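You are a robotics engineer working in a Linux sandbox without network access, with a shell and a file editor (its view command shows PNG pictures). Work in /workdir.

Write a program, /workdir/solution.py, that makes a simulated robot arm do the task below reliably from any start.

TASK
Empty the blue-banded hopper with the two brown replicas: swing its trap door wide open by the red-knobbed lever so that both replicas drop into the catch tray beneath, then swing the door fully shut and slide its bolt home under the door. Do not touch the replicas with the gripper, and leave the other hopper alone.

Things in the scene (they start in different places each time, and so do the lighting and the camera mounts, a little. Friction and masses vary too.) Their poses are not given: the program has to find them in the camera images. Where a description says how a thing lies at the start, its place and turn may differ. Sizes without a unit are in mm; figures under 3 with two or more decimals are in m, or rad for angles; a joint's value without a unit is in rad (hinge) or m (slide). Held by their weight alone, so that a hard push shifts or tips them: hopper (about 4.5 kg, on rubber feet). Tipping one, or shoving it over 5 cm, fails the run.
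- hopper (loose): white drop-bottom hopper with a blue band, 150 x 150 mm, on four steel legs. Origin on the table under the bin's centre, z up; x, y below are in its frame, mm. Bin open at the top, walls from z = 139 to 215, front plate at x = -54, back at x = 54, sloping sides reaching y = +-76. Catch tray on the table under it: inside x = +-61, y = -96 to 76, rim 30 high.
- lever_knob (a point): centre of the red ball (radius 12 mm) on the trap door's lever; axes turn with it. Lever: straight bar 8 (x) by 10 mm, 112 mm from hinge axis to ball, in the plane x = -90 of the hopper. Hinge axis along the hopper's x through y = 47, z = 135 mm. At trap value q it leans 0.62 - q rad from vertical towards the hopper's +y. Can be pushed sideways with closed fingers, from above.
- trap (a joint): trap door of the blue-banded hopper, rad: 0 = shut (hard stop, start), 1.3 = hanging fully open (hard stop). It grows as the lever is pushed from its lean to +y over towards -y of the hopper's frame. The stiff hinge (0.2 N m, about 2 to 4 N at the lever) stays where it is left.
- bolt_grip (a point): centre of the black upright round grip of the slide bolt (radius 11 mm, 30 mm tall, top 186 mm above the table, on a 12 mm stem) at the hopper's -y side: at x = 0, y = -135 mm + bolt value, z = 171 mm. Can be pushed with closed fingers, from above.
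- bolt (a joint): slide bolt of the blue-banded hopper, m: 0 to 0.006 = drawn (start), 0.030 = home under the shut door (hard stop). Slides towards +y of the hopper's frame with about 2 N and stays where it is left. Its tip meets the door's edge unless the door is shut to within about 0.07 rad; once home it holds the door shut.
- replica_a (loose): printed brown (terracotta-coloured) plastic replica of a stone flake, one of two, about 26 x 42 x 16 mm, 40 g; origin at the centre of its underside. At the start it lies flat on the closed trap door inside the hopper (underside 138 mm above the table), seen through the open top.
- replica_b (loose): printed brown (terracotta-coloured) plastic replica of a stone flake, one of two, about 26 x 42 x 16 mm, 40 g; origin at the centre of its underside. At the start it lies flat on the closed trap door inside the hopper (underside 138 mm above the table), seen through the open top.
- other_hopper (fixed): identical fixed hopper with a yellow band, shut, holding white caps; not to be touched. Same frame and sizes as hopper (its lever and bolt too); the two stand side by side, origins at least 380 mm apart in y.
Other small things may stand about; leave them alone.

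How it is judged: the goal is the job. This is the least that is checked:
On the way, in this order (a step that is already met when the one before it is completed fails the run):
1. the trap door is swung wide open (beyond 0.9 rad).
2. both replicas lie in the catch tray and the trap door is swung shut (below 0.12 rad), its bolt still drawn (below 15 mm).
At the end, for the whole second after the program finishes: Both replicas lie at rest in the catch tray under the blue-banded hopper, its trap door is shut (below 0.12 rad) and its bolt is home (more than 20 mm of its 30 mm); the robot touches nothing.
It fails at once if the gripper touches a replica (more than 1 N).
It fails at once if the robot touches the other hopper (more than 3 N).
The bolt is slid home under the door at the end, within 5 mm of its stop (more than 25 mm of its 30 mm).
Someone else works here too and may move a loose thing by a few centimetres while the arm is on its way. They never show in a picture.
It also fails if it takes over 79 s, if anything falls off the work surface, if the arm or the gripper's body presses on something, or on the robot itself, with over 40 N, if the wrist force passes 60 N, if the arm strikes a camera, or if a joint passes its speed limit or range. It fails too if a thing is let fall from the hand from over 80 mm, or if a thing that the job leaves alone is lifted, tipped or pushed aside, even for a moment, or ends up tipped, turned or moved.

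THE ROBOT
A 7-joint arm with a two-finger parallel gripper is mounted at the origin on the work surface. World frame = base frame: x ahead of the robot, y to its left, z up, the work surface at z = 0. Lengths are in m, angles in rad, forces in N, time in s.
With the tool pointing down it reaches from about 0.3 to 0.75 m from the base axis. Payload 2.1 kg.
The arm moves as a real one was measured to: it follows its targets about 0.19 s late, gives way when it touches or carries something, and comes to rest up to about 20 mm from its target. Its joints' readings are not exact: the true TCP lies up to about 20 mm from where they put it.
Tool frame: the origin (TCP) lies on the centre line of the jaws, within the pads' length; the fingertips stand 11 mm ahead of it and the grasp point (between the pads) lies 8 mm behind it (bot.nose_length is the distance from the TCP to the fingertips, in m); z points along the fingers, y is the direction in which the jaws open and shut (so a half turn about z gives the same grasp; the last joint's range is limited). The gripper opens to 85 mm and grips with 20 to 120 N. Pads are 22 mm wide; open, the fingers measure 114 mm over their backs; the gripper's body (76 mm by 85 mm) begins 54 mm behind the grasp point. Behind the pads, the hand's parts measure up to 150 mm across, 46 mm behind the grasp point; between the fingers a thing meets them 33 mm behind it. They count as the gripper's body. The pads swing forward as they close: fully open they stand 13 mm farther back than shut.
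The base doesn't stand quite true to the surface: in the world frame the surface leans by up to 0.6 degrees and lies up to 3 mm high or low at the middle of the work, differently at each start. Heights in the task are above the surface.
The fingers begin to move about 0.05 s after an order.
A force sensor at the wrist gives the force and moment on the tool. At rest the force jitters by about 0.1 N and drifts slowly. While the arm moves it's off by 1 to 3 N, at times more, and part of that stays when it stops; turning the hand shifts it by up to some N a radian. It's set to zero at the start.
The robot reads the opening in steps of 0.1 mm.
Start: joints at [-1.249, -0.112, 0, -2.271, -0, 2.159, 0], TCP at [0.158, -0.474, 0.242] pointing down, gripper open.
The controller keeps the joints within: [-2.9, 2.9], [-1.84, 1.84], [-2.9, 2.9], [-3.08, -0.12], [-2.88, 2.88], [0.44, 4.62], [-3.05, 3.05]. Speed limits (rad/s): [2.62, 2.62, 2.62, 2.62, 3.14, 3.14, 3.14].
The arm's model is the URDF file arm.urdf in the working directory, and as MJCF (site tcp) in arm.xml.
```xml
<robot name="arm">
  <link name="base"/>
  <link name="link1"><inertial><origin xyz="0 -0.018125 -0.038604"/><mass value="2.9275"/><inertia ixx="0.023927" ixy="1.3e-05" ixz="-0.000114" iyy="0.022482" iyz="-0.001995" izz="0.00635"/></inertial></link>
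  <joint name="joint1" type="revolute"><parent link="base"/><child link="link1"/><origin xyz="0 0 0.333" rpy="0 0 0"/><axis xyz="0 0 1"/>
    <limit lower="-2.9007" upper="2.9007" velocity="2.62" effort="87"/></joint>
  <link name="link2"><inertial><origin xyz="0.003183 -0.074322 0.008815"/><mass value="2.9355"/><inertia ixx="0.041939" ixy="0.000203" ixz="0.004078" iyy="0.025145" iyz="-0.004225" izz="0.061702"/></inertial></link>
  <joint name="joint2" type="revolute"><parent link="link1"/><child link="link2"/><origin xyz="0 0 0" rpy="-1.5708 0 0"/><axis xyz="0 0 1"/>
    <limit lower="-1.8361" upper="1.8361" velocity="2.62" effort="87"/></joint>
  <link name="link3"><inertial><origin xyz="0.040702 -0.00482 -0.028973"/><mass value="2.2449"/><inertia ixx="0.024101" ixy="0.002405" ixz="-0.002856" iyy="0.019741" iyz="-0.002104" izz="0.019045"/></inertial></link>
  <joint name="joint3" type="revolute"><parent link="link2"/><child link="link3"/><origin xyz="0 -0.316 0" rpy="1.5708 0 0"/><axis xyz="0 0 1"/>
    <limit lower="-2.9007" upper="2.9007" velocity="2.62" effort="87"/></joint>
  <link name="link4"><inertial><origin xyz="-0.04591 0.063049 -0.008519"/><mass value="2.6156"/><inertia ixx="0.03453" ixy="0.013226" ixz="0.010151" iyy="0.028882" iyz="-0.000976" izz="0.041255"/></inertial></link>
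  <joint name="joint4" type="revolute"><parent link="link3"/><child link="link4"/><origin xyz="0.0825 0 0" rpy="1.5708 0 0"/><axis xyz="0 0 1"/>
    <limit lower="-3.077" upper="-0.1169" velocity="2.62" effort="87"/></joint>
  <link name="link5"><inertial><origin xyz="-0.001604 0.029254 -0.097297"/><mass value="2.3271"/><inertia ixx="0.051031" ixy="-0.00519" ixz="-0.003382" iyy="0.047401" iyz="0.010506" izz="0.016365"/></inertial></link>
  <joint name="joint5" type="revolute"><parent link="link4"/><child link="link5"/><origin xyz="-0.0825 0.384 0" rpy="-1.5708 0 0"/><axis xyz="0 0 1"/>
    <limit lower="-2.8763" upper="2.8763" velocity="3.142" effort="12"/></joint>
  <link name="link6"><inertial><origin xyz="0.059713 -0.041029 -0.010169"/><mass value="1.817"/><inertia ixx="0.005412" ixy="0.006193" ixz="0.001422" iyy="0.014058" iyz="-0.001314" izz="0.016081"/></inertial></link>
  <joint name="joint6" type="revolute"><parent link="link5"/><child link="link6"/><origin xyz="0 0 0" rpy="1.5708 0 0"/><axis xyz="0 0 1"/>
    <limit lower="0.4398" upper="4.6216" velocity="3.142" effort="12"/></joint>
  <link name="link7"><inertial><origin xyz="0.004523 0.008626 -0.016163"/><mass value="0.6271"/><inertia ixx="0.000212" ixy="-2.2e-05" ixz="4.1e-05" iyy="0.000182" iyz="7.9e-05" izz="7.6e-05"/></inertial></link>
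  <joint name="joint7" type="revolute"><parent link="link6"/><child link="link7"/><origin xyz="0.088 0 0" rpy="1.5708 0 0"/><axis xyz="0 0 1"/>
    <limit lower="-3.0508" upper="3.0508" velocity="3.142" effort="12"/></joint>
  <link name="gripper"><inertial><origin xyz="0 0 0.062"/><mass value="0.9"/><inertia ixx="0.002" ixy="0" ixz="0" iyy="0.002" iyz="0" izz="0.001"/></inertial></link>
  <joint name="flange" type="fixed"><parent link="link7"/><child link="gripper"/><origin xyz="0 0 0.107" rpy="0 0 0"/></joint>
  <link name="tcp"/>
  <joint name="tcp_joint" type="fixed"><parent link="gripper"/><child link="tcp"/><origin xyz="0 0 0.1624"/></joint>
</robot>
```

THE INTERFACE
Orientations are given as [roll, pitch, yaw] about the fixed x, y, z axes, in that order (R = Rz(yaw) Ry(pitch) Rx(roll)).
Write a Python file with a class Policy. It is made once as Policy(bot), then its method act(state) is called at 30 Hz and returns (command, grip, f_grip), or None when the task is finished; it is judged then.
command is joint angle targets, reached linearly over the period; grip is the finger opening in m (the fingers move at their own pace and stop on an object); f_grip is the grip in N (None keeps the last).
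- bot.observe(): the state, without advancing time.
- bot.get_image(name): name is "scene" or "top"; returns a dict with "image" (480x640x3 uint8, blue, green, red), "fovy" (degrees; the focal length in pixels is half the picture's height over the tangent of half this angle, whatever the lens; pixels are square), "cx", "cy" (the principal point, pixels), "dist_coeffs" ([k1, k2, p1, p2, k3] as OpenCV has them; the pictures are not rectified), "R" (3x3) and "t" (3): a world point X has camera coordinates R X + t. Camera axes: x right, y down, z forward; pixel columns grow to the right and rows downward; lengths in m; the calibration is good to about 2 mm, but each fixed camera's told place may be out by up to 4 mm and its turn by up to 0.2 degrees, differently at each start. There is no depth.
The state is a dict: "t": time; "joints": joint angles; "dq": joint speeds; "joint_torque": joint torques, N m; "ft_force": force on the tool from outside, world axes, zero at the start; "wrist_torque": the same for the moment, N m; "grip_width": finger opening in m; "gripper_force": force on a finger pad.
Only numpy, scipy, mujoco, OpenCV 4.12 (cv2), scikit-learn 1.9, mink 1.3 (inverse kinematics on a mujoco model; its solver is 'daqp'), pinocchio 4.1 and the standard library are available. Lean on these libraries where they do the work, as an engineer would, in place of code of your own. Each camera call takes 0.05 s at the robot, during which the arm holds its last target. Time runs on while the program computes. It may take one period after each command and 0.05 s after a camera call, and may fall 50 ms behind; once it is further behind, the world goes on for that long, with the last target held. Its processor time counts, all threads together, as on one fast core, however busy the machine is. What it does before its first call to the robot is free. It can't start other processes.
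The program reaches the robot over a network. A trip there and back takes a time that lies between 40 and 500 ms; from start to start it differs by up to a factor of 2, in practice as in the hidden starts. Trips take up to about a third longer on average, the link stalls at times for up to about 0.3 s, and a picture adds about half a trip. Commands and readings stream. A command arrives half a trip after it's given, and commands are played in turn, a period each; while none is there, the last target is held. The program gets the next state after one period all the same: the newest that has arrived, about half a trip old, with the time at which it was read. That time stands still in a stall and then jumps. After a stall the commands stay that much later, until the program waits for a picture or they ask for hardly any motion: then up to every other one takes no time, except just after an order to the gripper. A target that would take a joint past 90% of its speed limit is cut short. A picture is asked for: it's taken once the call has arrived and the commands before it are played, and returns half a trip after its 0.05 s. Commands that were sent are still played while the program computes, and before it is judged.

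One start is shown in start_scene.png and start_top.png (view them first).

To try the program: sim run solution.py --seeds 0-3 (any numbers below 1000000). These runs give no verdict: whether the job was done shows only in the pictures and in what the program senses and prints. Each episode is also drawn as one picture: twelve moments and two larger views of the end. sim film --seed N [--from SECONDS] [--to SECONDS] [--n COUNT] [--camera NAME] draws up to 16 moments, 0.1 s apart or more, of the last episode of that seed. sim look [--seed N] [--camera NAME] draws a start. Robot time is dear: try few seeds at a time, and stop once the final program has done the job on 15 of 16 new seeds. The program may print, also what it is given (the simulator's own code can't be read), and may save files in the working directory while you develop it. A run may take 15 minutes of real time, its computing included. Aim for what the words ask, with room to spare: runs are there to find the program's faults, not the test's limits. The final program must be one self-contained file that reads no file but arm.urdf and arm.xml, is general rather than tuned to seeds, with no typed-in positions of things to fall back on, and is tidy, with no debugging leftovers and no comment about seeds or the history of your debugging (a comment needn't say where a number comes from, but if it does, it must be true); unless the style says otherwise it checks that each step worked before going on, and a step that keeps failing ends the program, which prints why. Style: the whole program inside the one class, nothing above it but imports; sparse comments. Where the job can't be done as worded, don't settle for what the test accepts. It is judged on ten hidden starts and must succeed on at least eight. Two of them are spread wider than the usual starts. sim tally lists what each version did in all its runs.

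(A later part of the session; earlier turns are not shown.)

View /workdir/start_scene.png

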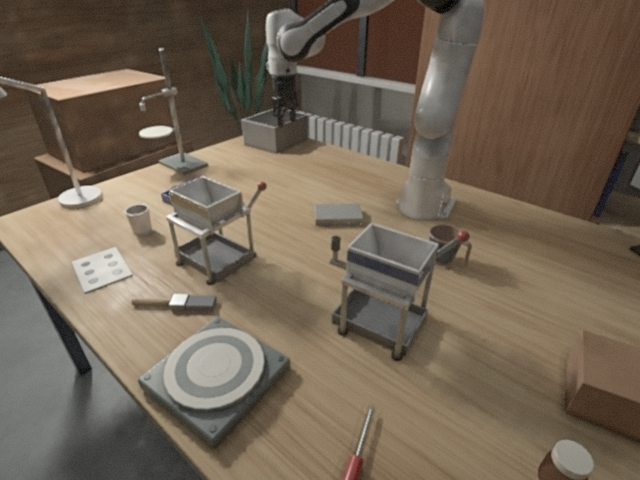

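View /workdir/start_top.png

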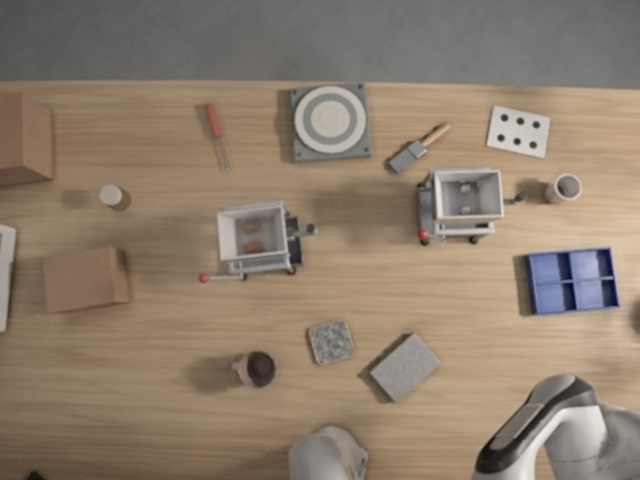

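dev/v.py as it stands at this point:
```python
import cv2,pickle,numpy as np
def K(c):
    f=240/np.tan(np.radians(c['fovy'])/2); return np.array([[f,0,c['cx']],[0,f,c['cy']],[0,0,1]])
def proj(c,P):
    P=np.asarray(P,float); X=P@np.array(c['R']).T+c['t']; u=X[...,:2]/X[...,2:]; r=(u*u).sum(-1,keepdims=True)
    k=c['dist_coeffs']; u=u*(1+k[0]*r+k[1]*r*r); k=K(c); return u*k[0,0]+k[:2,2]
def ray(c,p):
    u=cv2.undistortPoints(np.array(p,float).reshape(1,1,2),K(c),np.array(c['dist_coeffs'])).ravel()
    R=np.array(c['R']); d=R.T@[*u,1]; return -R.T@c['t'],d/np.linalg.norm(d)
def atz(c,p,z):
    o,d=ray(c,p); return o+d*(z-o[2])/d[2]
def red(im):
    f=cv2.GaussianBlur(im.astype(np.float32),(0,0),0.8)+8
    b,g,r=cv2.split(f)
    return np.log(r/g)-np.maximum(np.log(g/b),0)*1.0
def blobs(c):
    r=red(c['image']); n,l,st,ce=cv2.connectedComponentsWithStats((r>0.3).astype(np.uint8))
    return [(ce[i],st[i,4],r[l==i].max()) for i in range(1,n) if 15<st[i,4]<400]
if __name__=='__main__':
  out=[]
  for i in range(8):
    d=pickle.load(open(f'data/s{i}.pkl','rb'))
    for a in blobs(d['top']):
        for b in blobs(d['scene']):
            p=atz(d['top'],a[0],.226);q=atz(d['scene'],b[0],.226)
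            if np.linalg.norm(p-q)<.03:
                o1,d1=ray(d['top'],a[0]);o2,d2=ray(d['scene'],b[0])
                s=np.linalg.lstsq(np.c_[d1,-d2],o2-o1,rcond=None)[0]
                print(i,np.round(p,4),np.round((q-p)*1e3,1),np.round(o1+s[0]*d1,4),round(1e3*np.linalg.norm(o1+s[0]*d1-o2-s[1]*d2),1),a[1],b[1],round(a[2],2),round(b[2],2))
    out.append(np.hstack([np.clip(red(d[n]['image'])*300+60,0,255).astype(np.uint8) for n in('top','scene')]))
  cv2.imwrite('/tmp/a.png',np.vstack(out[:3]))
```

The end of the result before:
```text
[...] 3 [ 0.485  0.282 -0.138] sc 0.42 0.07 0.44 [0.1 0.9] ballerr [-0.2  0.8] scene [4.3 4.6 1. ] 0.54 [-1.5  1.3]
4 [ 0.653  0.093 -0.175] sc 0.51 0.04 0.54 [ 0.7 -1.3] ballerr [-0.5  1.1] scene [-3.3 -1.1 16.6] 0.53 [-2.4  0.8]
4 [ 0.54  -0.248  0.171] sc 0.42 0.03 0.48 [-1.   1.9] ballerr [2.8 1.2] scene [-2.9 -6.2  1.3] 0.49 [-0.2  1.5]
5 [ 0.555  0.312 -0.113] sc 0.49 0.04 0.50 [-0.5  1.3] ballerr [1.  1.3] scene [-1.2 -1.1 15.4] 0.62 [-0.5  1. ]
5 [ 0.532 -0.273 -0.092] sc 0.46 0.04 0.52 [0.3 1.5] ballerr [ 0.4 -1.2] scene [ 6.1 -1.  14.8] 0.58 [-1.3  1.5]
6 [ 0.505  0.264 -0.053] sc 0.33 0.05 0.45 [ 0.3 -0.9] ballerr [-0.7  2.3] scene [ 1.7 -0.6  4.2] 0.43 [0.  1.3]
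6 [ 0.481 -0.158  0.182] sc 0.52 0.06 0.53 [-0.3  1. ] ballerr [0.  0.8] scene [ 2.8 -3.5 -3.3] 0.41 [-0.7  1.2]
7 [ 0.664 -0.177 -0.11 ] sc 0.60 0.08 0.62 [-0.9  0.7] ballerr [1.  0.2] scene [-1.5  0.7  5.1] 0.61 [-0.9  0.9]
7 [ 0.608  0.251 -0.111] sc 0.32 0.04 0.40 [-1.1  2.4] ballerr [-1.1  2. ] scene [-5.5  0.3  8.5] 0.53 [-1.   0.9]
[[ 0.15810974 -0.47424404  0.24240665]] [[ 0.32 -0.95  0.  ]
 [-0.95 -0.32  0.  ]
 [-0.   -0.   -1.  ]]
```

```bash
cd /workdir; cat > dev/e1.py <<'E'
import pickle, numpy as np, mujoco, mink
from scipy.spatial.transform import Rotation as Ro, Slerp
class Policy:
    def __init__(s,bot):
        s.bot=bot; s.m=mujoco.MjModel.from_xml_path('arm.xml'); s.cfg=mink.Configuration(s.m); s.d=mujoco.MjData(s.m)
        s.task=mink.FrameTask('tcp','site',1.0,0.3,lm_damping=1e-4); s.post=mink.PostureTask(s.m,[0,0,.02,0,0,0,0])
        s.post.set_target(np.zeros(7)); s.g=s.run(); s.log=[]; s.pics=[]; s.grip=0.085
    def fk(s,q):
        s.d.qpos[:]=q; mujoco.mj_kinematics(s.m,s.d); return s.d.site_xpos[0].copy(),s.d.site_xmat[0].reshape(3,3).copy()
    def ik(s,p,R):
        s.task.set_target(mink.SE3.from_rotation_and_translation(mink.SO3.from_matrix(R),p))
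        for i in range(3): s.cfg.integrate_inplace(mink.solve_ik(s.cfg,[s.task,s.post],1.,'daqp',1e-6),1.)
        return s.cfg.q.copy()
    def act(s,st):
        s.st=st
        try: q=next(s.g)
        except StopIteration:
            pickle.dump((s.log,s.pics),open('data/e1_%d.pkl'%(int(s.pics[0][1]['top']['image'].sum())%100000),'wb')); return None
        s.log.append((st,q,s.grip)); return q,s.grip,20
    def move(s,p,R,T):
        p0,R0=s.fk(s.cfg.q); sl=Slerp([0,1],Ro.from_matrix([R0,R])); n=int(T*30)
        for i in range(1,n+1):
            u=i/n; u=u**3*(10-15*u+6*u*u); yield s.ik(p0+(p-p0)*u,sl(min(u,1)).as_matrix())
    def wait(s,T):
        for i in range(int(T*30)): yield s.cfg.q.copy()
    def pic(s,name):
        d={n:s.bot.get_image(n) for n in('scene','top')}; d['st']=s.bot.observe(); s.pics.append((name,d))
        p,R=s.fk(d['st']['joints']); pc,Rc=s.fk(s.cfg.q)
        print(name,round(d['st']['t'],2),np.round((p-pc)*1e3,1),np.round(d['st']['joints']-s.cfg.q,4),np.round(d['st']['ft_force'],1))
    def run(s):
        s.cfg.update(np.array(s.st['joints'])); s.pic('start')
        H=np.array([.505,.264,0]); Rh=Ro.from_euler('z',-.053).as_matrix()
        def R(tilt,yaw=0): return Rh@Ro.from_euler('y',-tilt).as_matrix()@Ro.from_euler('z',yaw).as_matrix()@np.diag([1,-1,-1.])
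        p,R0=s.fk(s.cfg.q)
        yield from s.move(np.array([.3,-.35,.38]),R0,1.3)
        for name,L,r,T in [('v',[-.09,.17,.29],R(0),3),('t',[-.09,.17,.29],R(.55),1.5),('t2',[-.09,-.05,.30],R(.55),1.5),('b',[0,-.18,.27],R(.55),1.5),('bv',[0,-.18,.27],R(0,1.57),2)]:
            yield from s.move(H+Rh@L,r,T)
            yield from s.wait(1); s.pic(name+'a')
            s.grip=.085-s.grip
            yield from s.wait(1); s.pic(name+'b')
E
sim run dev/e1.py --seeds 6; ls data pics
```

```text
seed 6: ran (28.97 s)
  peaks (forces smoothed over 0.04 s; joint_speed as a share of its limit): {'wrist_N': 1.91, 'joint_speed': 0.57}
  printed:
    start 0.5 [ 0.  0. -0.] [ 0.  0. -0. -0.  0. -0.  0.] [ 0.1 -0.   0.1]
    va 6.42 [-3.2 -3.  -7.5] [-0.0138 -0.0101  0.0141 -0.0335  0.      0.0249  0.0154] [-3.  -0.5  0.2]
    vb 8.01 [-3.2 -3.  -7.5] [-0.0138 -0.0101  0.0141 -0.0335 -0.      0.0248  0.0154] [-2.9 -0.5  0.2]
    ta 11.11 [ 0.1  0.  -9.8] [-0.0114  0.0272  0.013   0.0199  0.0227 -0.0227 -0.021 ] [-2.1 -0.4 -0.7]
    tb 12.72 [ 0.1  0.  -9.8] [-0.0114  0.0272  0.013   0.0198  0.0227 -0.0227 -0.021 ] [-2.1 -0.2 -0.8]
    t2a 15.82 [-0.5 -1.1 -8.2] [ 0.017   0.0242 -0.0083  0.0106 -0.0229 -0.0251  0.0326] [-2.1 -0.6 -0.6]
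    t2b 17.59 [-0.5 -1.1 -8.2] [ 0.017   0.0242 -0.0082  0.0106 -0.0229 -0.025   0.0326] [-2.  -0.6 -0.5]
    ba 20.81 [-9.5 -1.2 -9.2] [ 0.013  -0.0072 -0.0082 -0.0157 -0.0249 -0.0221  0.0314] [-2.  -0.6 -0.5]
    bb 22.42 [-9.5 -1.2 -9.2] [ 0.013  -0.0072 -0.0083 -0.0157 -0.0249 -0.022   0.0314] [-2.  -0.7 -0.7]
    bva 25.99 [-3.9 -0.1 -7.4] [-0.0008 -0.0071 -0.0029 -0.0287  0.013   0.0254  0.0091] [-2.9 -3.8  0.2]
    bvb 27.6 [-3.9 -0.1 -7.4] [-0.0008 -0.0071 -0.0029 -0.0286  0.013   0.0253  0.0091] [-2.9 -3.9  0.2]
seed 6 drawn, picture: /workdir/pics/film_9_6.png
1 run
data:
e1_67159.pkl
s0.pkl
s1.pkl
s2.pkl
s3.pkl
s4.pkl
s5.pkl
s6.pkl
s7.pkl

pics:
film_9_6.png
look_1.png
look_2.png
look_3.png
```

```bash
cd /workdir; cat > dev/show1.py <<'E'
import sys; sys.path.insert(0,'dev')
from v import *
import mujoco
m=mujoco.MjModel.from_xml_path('arm.xml');D=mujoco.MjData(m)
def fk(q):
    D.qpos[:]=q; mujoco.mj_kinematics(m,D); return D.site_xpos[0].copy(),D.site_xmat[0].reshape(3,3).copy()
if __name__=='__main__':
  log,pics=pickle.load(open('data/e1_67159.pkl','rb'))
  rows=[]
  for n in('top','scene'):
    r=[]
    for name,d in pics[1:]:
        p,R=fk(d['st']['joints']); u=proj(d[n],p); x,y=(u-[60,70]).astype(int)
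        im=cv2.resize(d[n]['image'][y:y+120,x:x+120],None,fx=3,fy=3,interpolation=cv2.INTER_CUBIC)
        for P in (p,p+R[:,2]*.011): cv2.circle(im,tuple(((proj(d[n],P)-[x,y]+.5)*3).astype(int)),2,(0,255,0),-1)
        cv2.putText(im,name,(5,20),0,.7,(0,0,255),2); r.append(im)
    rows+=[np.hstack(r[0::2]),np.hstack(r[1::2])]
  cv2.imwrite('/tmp/a.png',np.vstack(rows))
E
python dev/show1.py
```

View /tmp/a.png

View /workdir/pics/film_9_6.png

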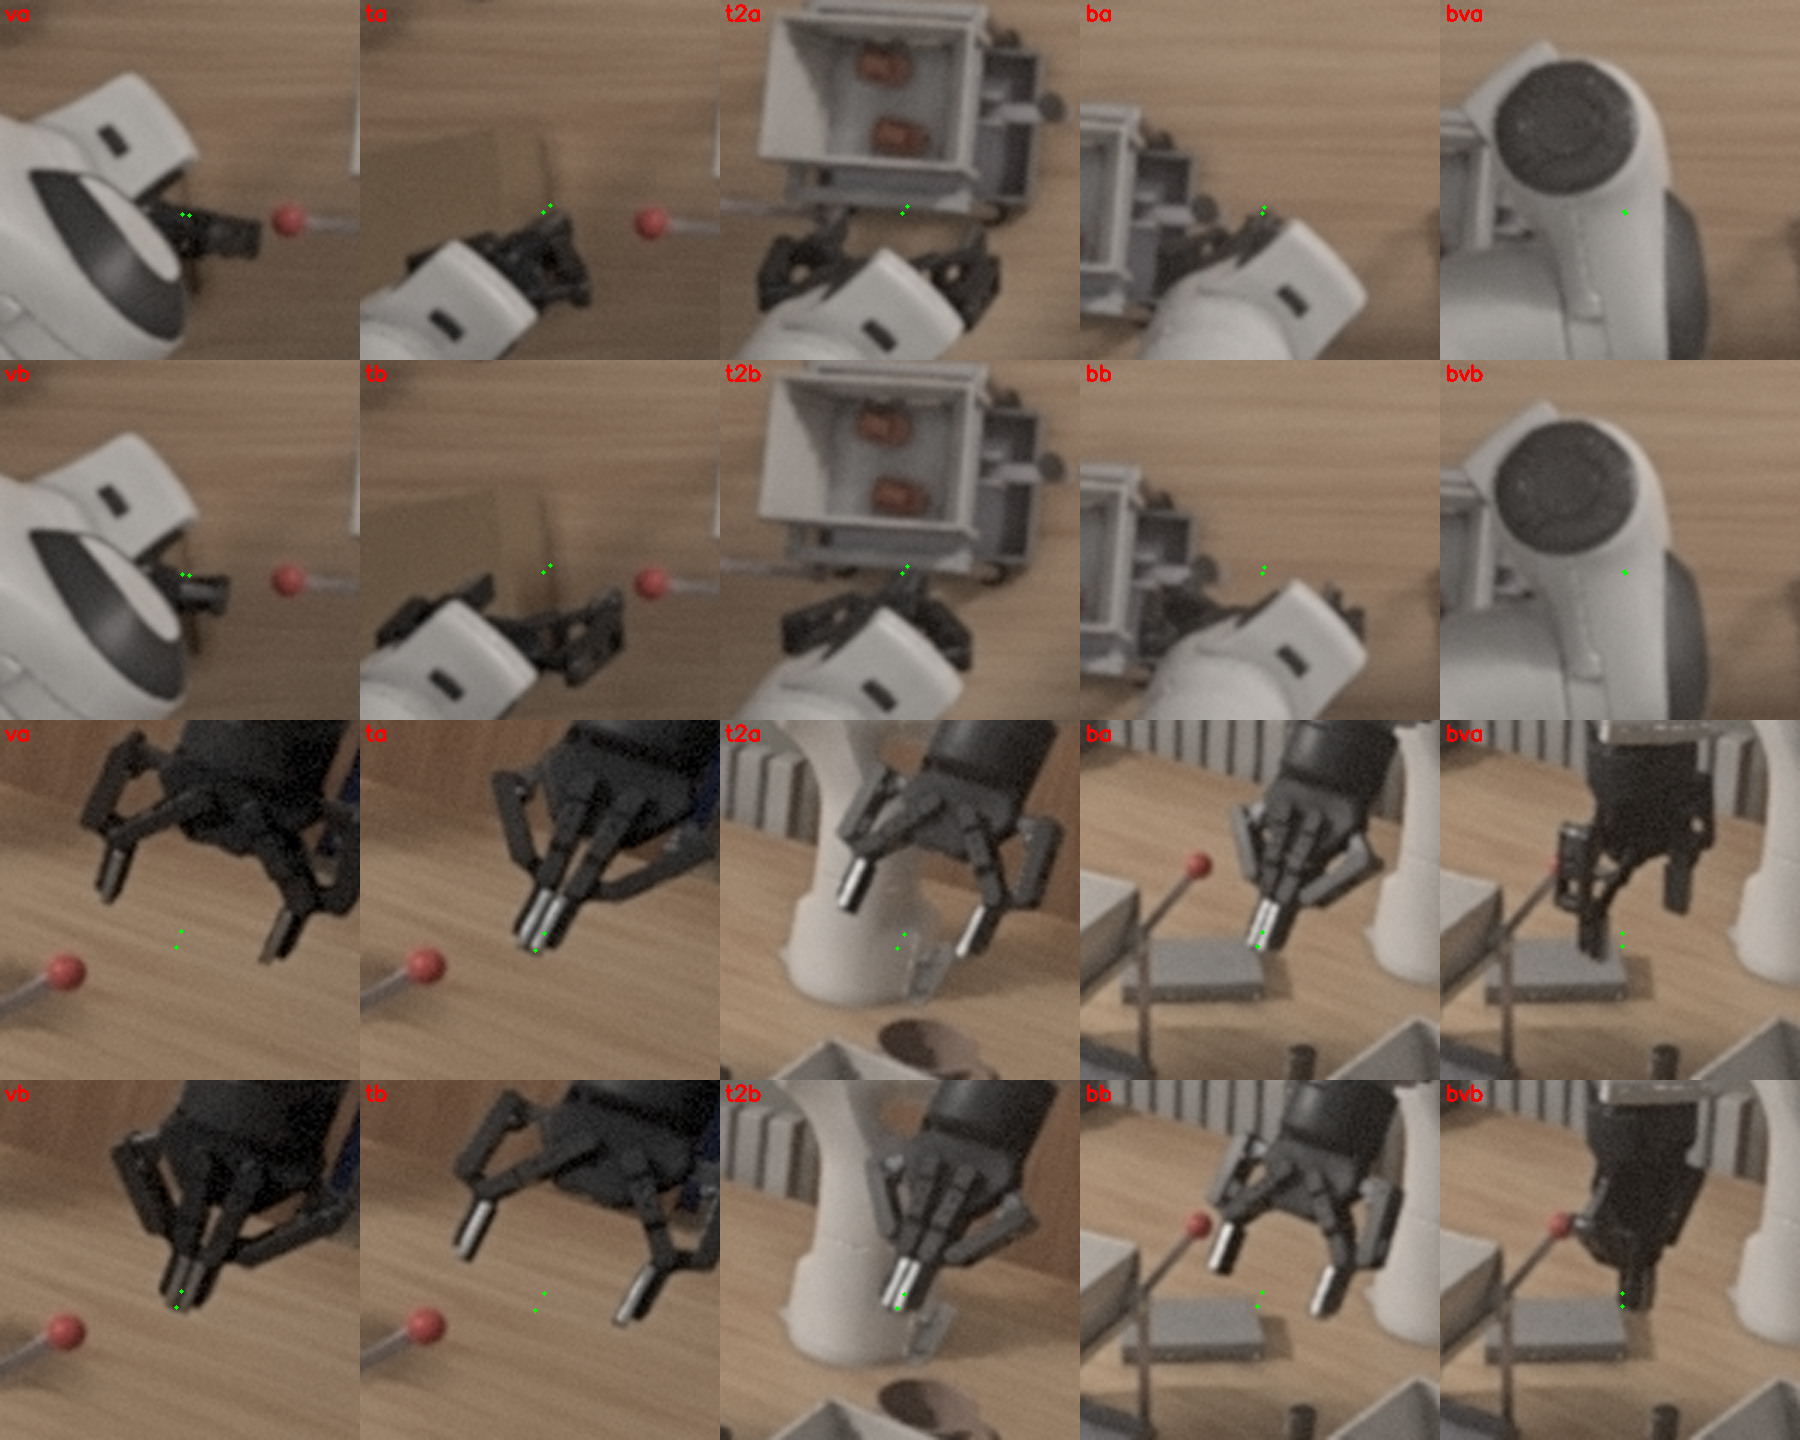

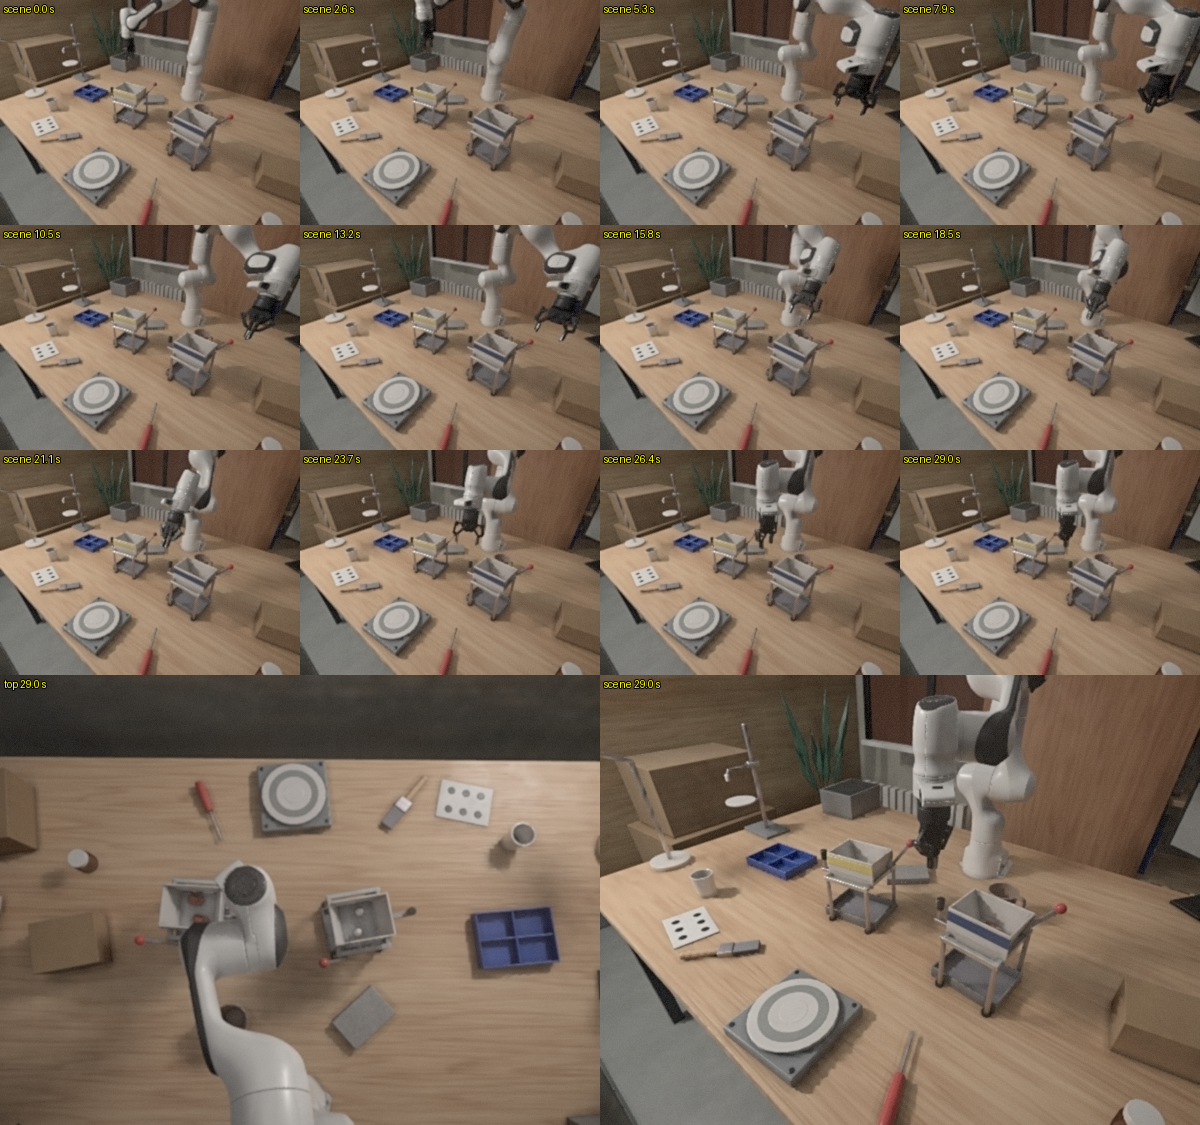

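```bash
cd /workdir; cat > dev/plot.py <<'E'
import cv2,numpy as np
C=[(200,0,0),(0,150,0),(0,0,220),(0,150,200),(150,0,150),(100,100,0),(0,0,0)]
def plot(panels,fn='/tmp/p.png',w=1700,h=210,marks=(),tr=None):
    out=[]
    t0,t1=tr or (min(min(t) for _,ss in panels for t,y in ss),max(max(t) for _,ss in panels for t,y in ss))
    for name,ss in panels:
        ss=[(np.array(t),np.array(y)) for t,y in ss]; ss=[(t[(t>=t0)&(t<=t1)],y[(t>=t0)&(t<=t1)]) for t,y in ss]
        im=np.full((h,w,3),255,np.uint8); lo=min(np.nanmin(y) for t,y in ss); hi=max(np.nanmax(y) for t,y in ss)+1e-9
        X=lambda t:(60+(np.array(t)-t0)/(t1-t0)*(w-70)); Y=lambda y:h-12-(np.array(y)-lo)/(hi-lo)*(h-24)
        st=10**np.floor(np.log10((hi-lo)/2)); st*= 1 if (hi-lo)/st<8 else 2
        for v in np.arange(np.ceil(lo/st)*st,hi,st):
            cv2.line(im,(60,int(Y(v))),(w,int(Y(v))),(225,)*3); cv2.putText(im,'%.4g'%round(v,6),(2,int(Y(v))+4),0,.4,(0,0,0))
        for v in np.arange(np.ceil(t0),t1,1 if t1-t0<35 else 2):
            cv2.line(im,(int(X(v)),0),(int(X(v)),h),(225,)*3); cv2.putText(im,'%d'%v,(int(X(v)),h-2),0,.35,(0,0,0))
        for k,(t,y) in enumerate(ss): cv2.polylines(im,[np.c_[X(t),Y(y)].astype(np.int32)],False,C[k%7],1,cv2.LINE_AA)
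        cv2.putText(im,name,(65,14),0,.5,(0,0,0)); im[-1]=0; out.append(im)
    cv2.imwrite(fn,np.vstack(out))
E
python - <<'E'
import sys; sys.path.insert(0,'dev')
from plot import *; import pickle
log,pics=pickle.load(open('data/e1_67159.pkl','rb'))
t=np.array([l[0]['t'] for l in log]);q=np.array([l[0]['joints'] for l in log]);c=np.array([l[1] for l in log]);F=np.array([l[0]['ft_force'] for l in log])
print(t[:40].round(3))
print(log[0][0])
k=9
P=[('j%d err, vel/30'%(j+1),[(t[k:],q[k:,j]-c[:-k,j]),(t[k:],np.gradient(c[:-k,j]))]) for j in range(7)]
P+=[('F',[(t,F[:,j]) for j in range(3)]),('w',[(t,[l[0]['grip_width'] for l in log]),(t,[l[2] for l in log])])]
plot(P)
E
```

View /tmp/p.png

```text
[0.    0.533 0.567 0.6   0.633 0.658 0.692 0.733 0.767 0.8   0.833 0.858
 0.892 0.942 0.95  0.95  0.95  0.95  0.95  0.95  0.95  1.2   1.242 1.258
 1.292 1.333 1.367 1.4   1.433 1.442 1.475 1.542 1.567 1.6   1.633 1.667
 1.708 1.742 1.767 1.8  ]
{'t': 0.0, 'joints': array([-1.24900726e+00, -1.07108137e-01,  2.11291685e-06, -2.27440522e+00,
       -9.38370044e-06,  2.15879208e+00, -1.26420418e-06]), 'dq': array([ 0.0001103 , -0.00072851, -0.00040212, -0.0001095 ,  0.00029348,
       -0.00034662, -0.00139223]), 'joint_torque': array([ 1.72045775e-01, -2.76870085e+01,  6.52606332e-02,  2.37374551e+01,
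        6.53010863e-01,  2.63736100e+00,  2.31908903e-02]), 'ft_force': array([0., 0., 0.]), 'wrist_torque': array([0.00232887, 0.0008475 , 0.00108014]), 'gripper_force': 0.0, 'grip_width': 0.08537600000000001}
```

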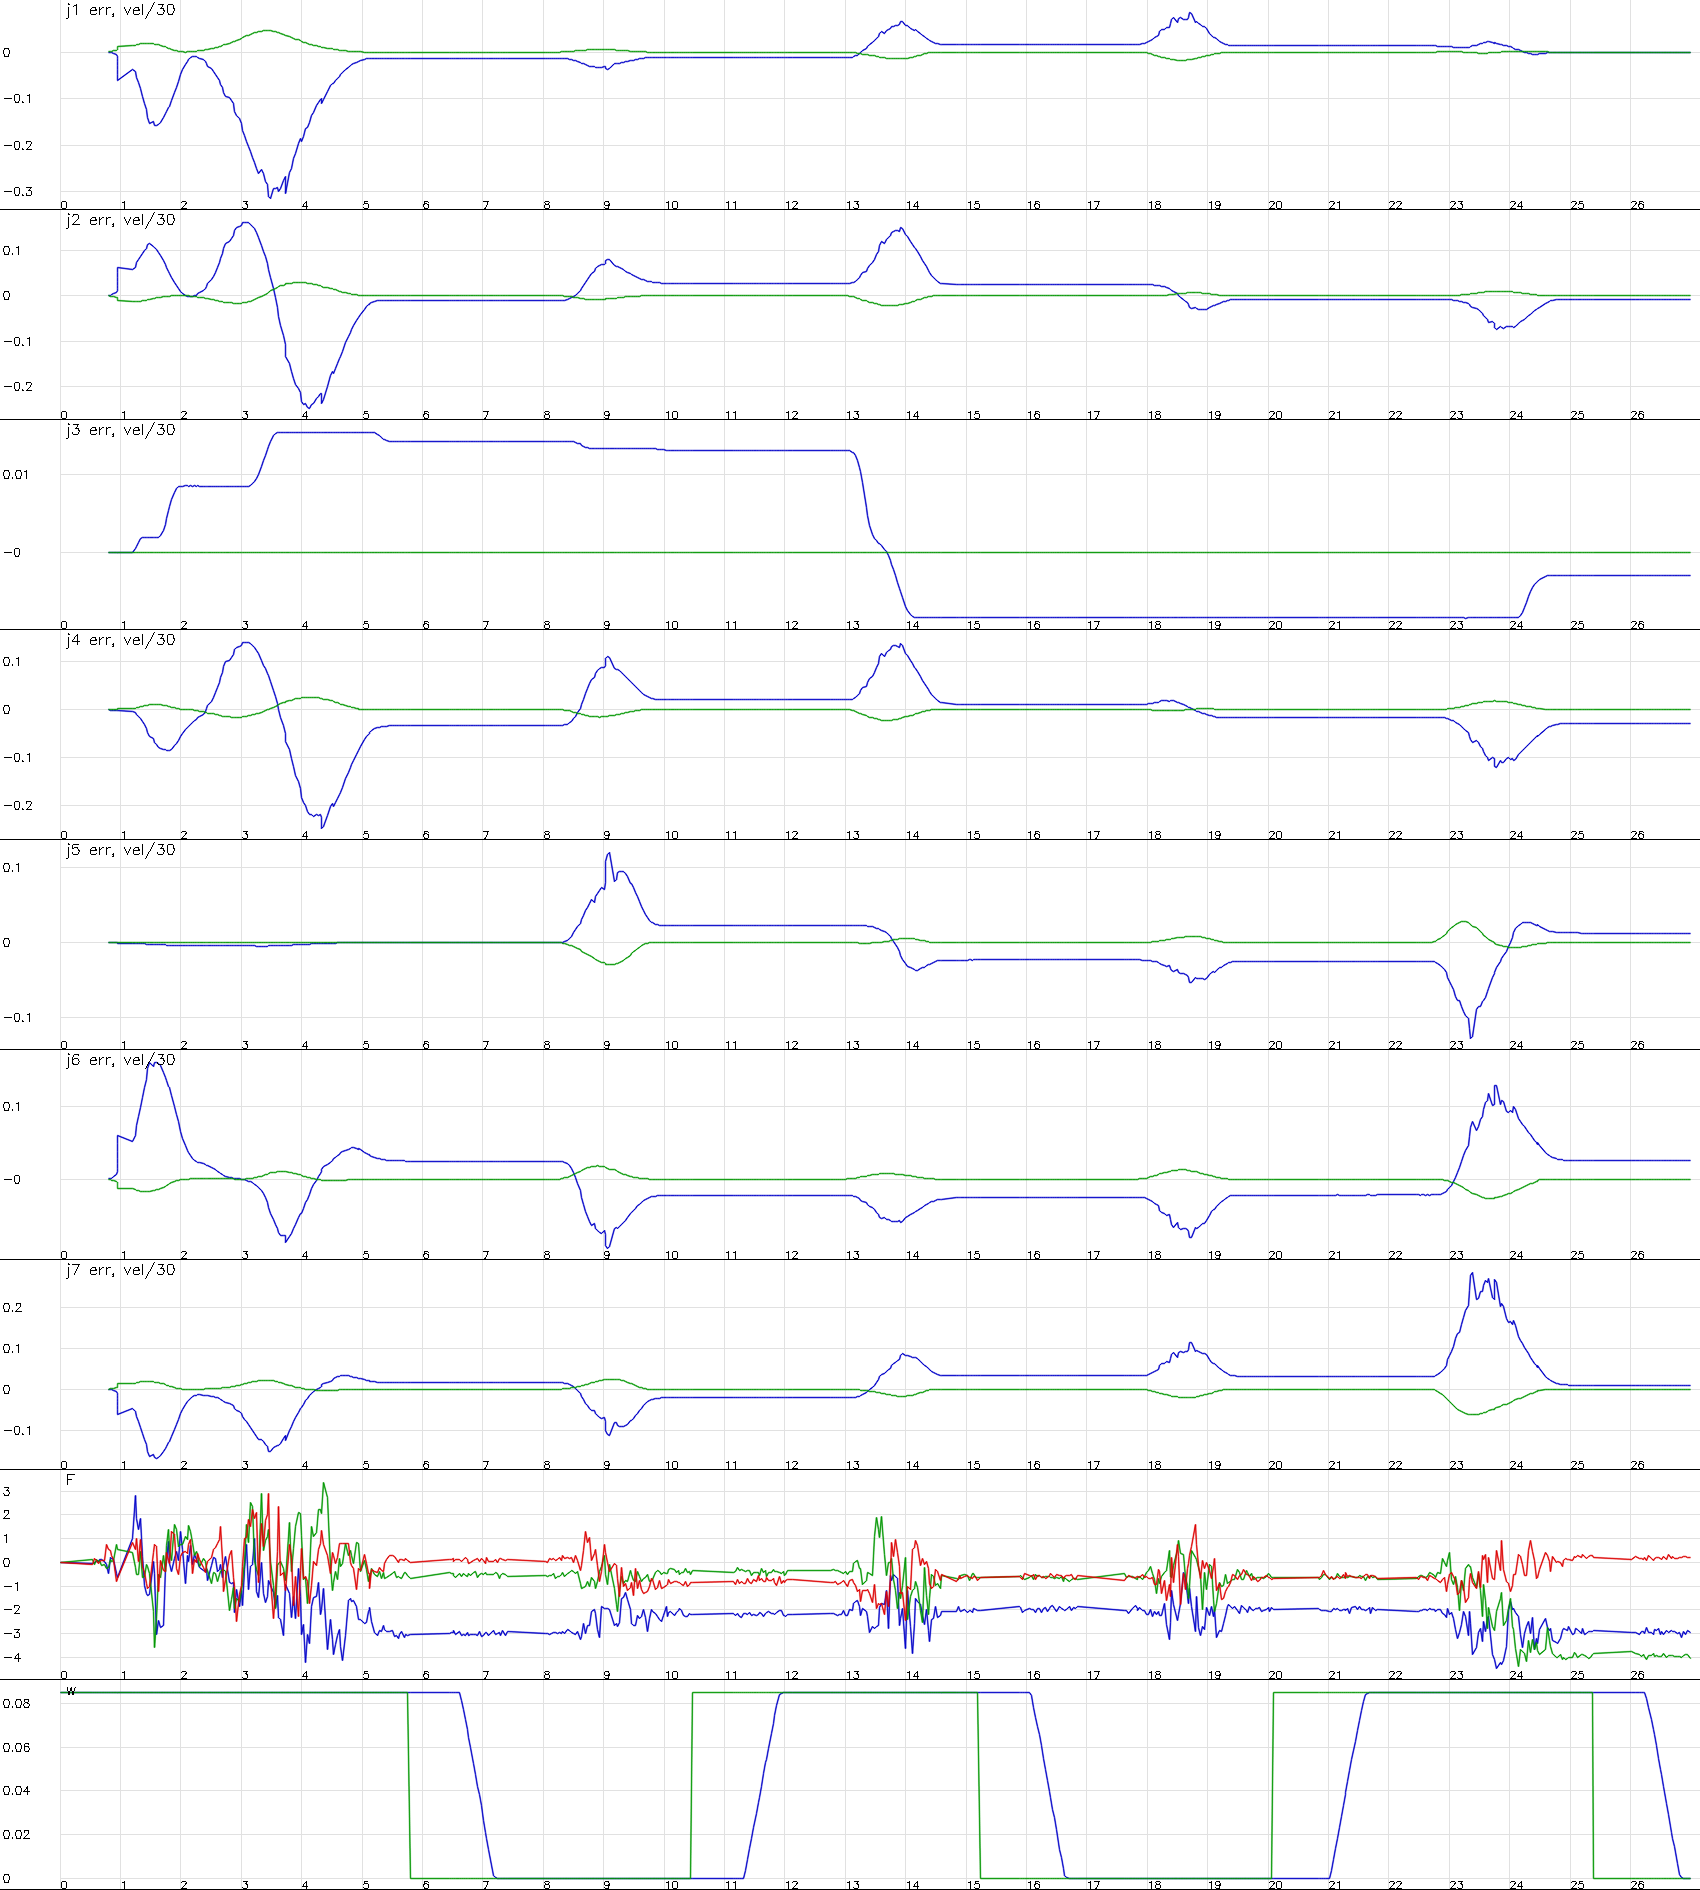

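```bash
cd /workdir; cat > dev/fing.py <<'E'
import sys; sys.path.insert(0,'dev')
from show1 import *
def parts(w):
    S=np.array([.0132,-.0907]); dy=w/2-.0057; v=np.array([dy,np.sqrt(.0575**2-dy*dy)]); J=S+v
    a=np.arctan2(.037,.044)-np.arctan2(*v); Dv=np.array([.0306,-.0967]); E=Dv+.0321*np.array([np.cos(a-.19),np.sin(a-.19)])
    Fo=J+[.018,-.0065]
    bars=[(J+[-.0035,.011],J+[-.0035,.0405],.004,.011),(J+[.002,.003],J+[.001,.028],.005,.008),(S,J,.005,.018),(J,Fo,.005,.012),(Fo,E,.005,.009),(E,Dv,.005,.009)]
    out=[]
    for p,q,r,h in bars:
        t=(q-p)/np.linalg.norm(q-p)*r; n=t[::-1]*[1,-1]
        c=np.array([p-t+n,p-t-n,q+t+n,q+t-n])
        for s in(1,-1): out.append([[x,s*y,z] for x in(h,-h) for y,z in c])
    return np.array(out)
def sil(c,p,R,w,o,n):
    im=np.zeros((n*4,n*4),np.uint8)
    for b in proj(c,parts(w)@R.T+p): cv2.fillConvexPoly(im,cv2.convexHull(np.round((b-o+.5)*4-.5).astype(np.int32)),255)
    return cv2.resize(im,(n,n),interpolation=cv2.INTER_AREA)/np.float32(255)
def find(ca,cb,p,R,wa,wb,dbg=None):
    n=110;M=16
    u=proj(ca,p-R[:,2]*.02); o=np.round(u-n/2).astype(int)
    A,B=sil(ca,p,R,wa,o,n),sil(ca,p,R,wb,o,n)
    a,b=[cv2.GaussianBlur(c['image'].astype(np.float32),(0,0),.7) for c in(ca,cb)]
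    d=np.abs(a-b).max(2)/(np.maximum(a,b).max(2)+20)
    m=np.clip((d-.08)/.25,0,1)
    m=cv2.getRectSubPix(m,(n+2*M,n+2*M),tuple(o+n/2-.5))
    U=np.maximum(A,B); near=cv2.dilate(U,np.ones((9,9)))
    T=np.abs(A-B)-(near-U)
    s=cv2.matchTemplate(m,T.astype(np.float32),cv2.TM_CCORR)/np.abs(A-B).sum()
    s2=cv2.resize(s,None,fx=5,fy=5,interpolation=cv2.INTER_CUBIC); _,v,_,l=cv2.minMaxLoc(s2); sh=(np.array(l)+.5)/5-.5-M
    if dbg is not None:
        ims=[]
        for im,S in((m*255,np.abs(A-B)),(cv2.getRectSubPix(ca['image'],(n+2*M,n+2*M),tuple(o+n/2-.5)),A),(cv2.getRectSubPix(cb['image'],(n+2*M,n+2*M),tuple(o+n/2-.5)),B)):
            im=cv2.resize(im.astype(np.uint8),None,fx=4,fy=4,interpolation=cv2.INTER_CUBIC)
            if im.ndim==2: im=cv2.cvtColor(im,8)
            cs,_=cv2.findContours((cv2.resize(S,None,fx=4,fy=4)>.5).astype(np.uint8),cv2.RETR_LIST,cv2.CHAIN_APPROX_NONE)
            cv2.drawContours(im,cs,-1,(0,255,0),1,offset=tuple(np.round((sh+M)*4).astype(int))); ims.append(im[100:-100,100:-100])
        dbg.append(np.vstack(ims))
    return sh,v
if __name__=='__main__':
    log,pics=pickle.load(open('data/e1_67159.pkl','rb'))
    for n,fn in(('top','a'),('scene','b')):
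        dbg=[]
        for (name,a),(_,b) in zip(pics[1::2],pics[2::2]):
            p,R=fk(a['st']['joints']); sh,v=find(a[n],b[n],p,R,a['st']['grip_width'],b['st']['grip_width'],dbg)
            z=(np.array(a[n]['R'])@p+a[n]['t'])[2]; print(n,name,np.round(sh*z/K(a[n])[0,0]*1e3,1),round(v,2))
        cv2.imwrite(f'/tmp/{fn}.png',np.hstack(dbg))
E
python dev/fing.py
```

View /tmp/a.png

View /tmp/b.png

```text
top va [-0.8 14.6] 0.32
top ta [ 6.9 11.4] 0.56
top t2a [4.8 8.8] 0.58
top ba [0.8 7.9] 0.37
top bva [-34.2 -34.2] 0.0
scene va [1.4 2.5] 0.75
scene ta [-4.2  3.8] 0.65
scene t2a [-1.2  4.9] 0.65
scene ba [2.6 5.6] 0.73
scene bva [9. 3.] 0.76
```

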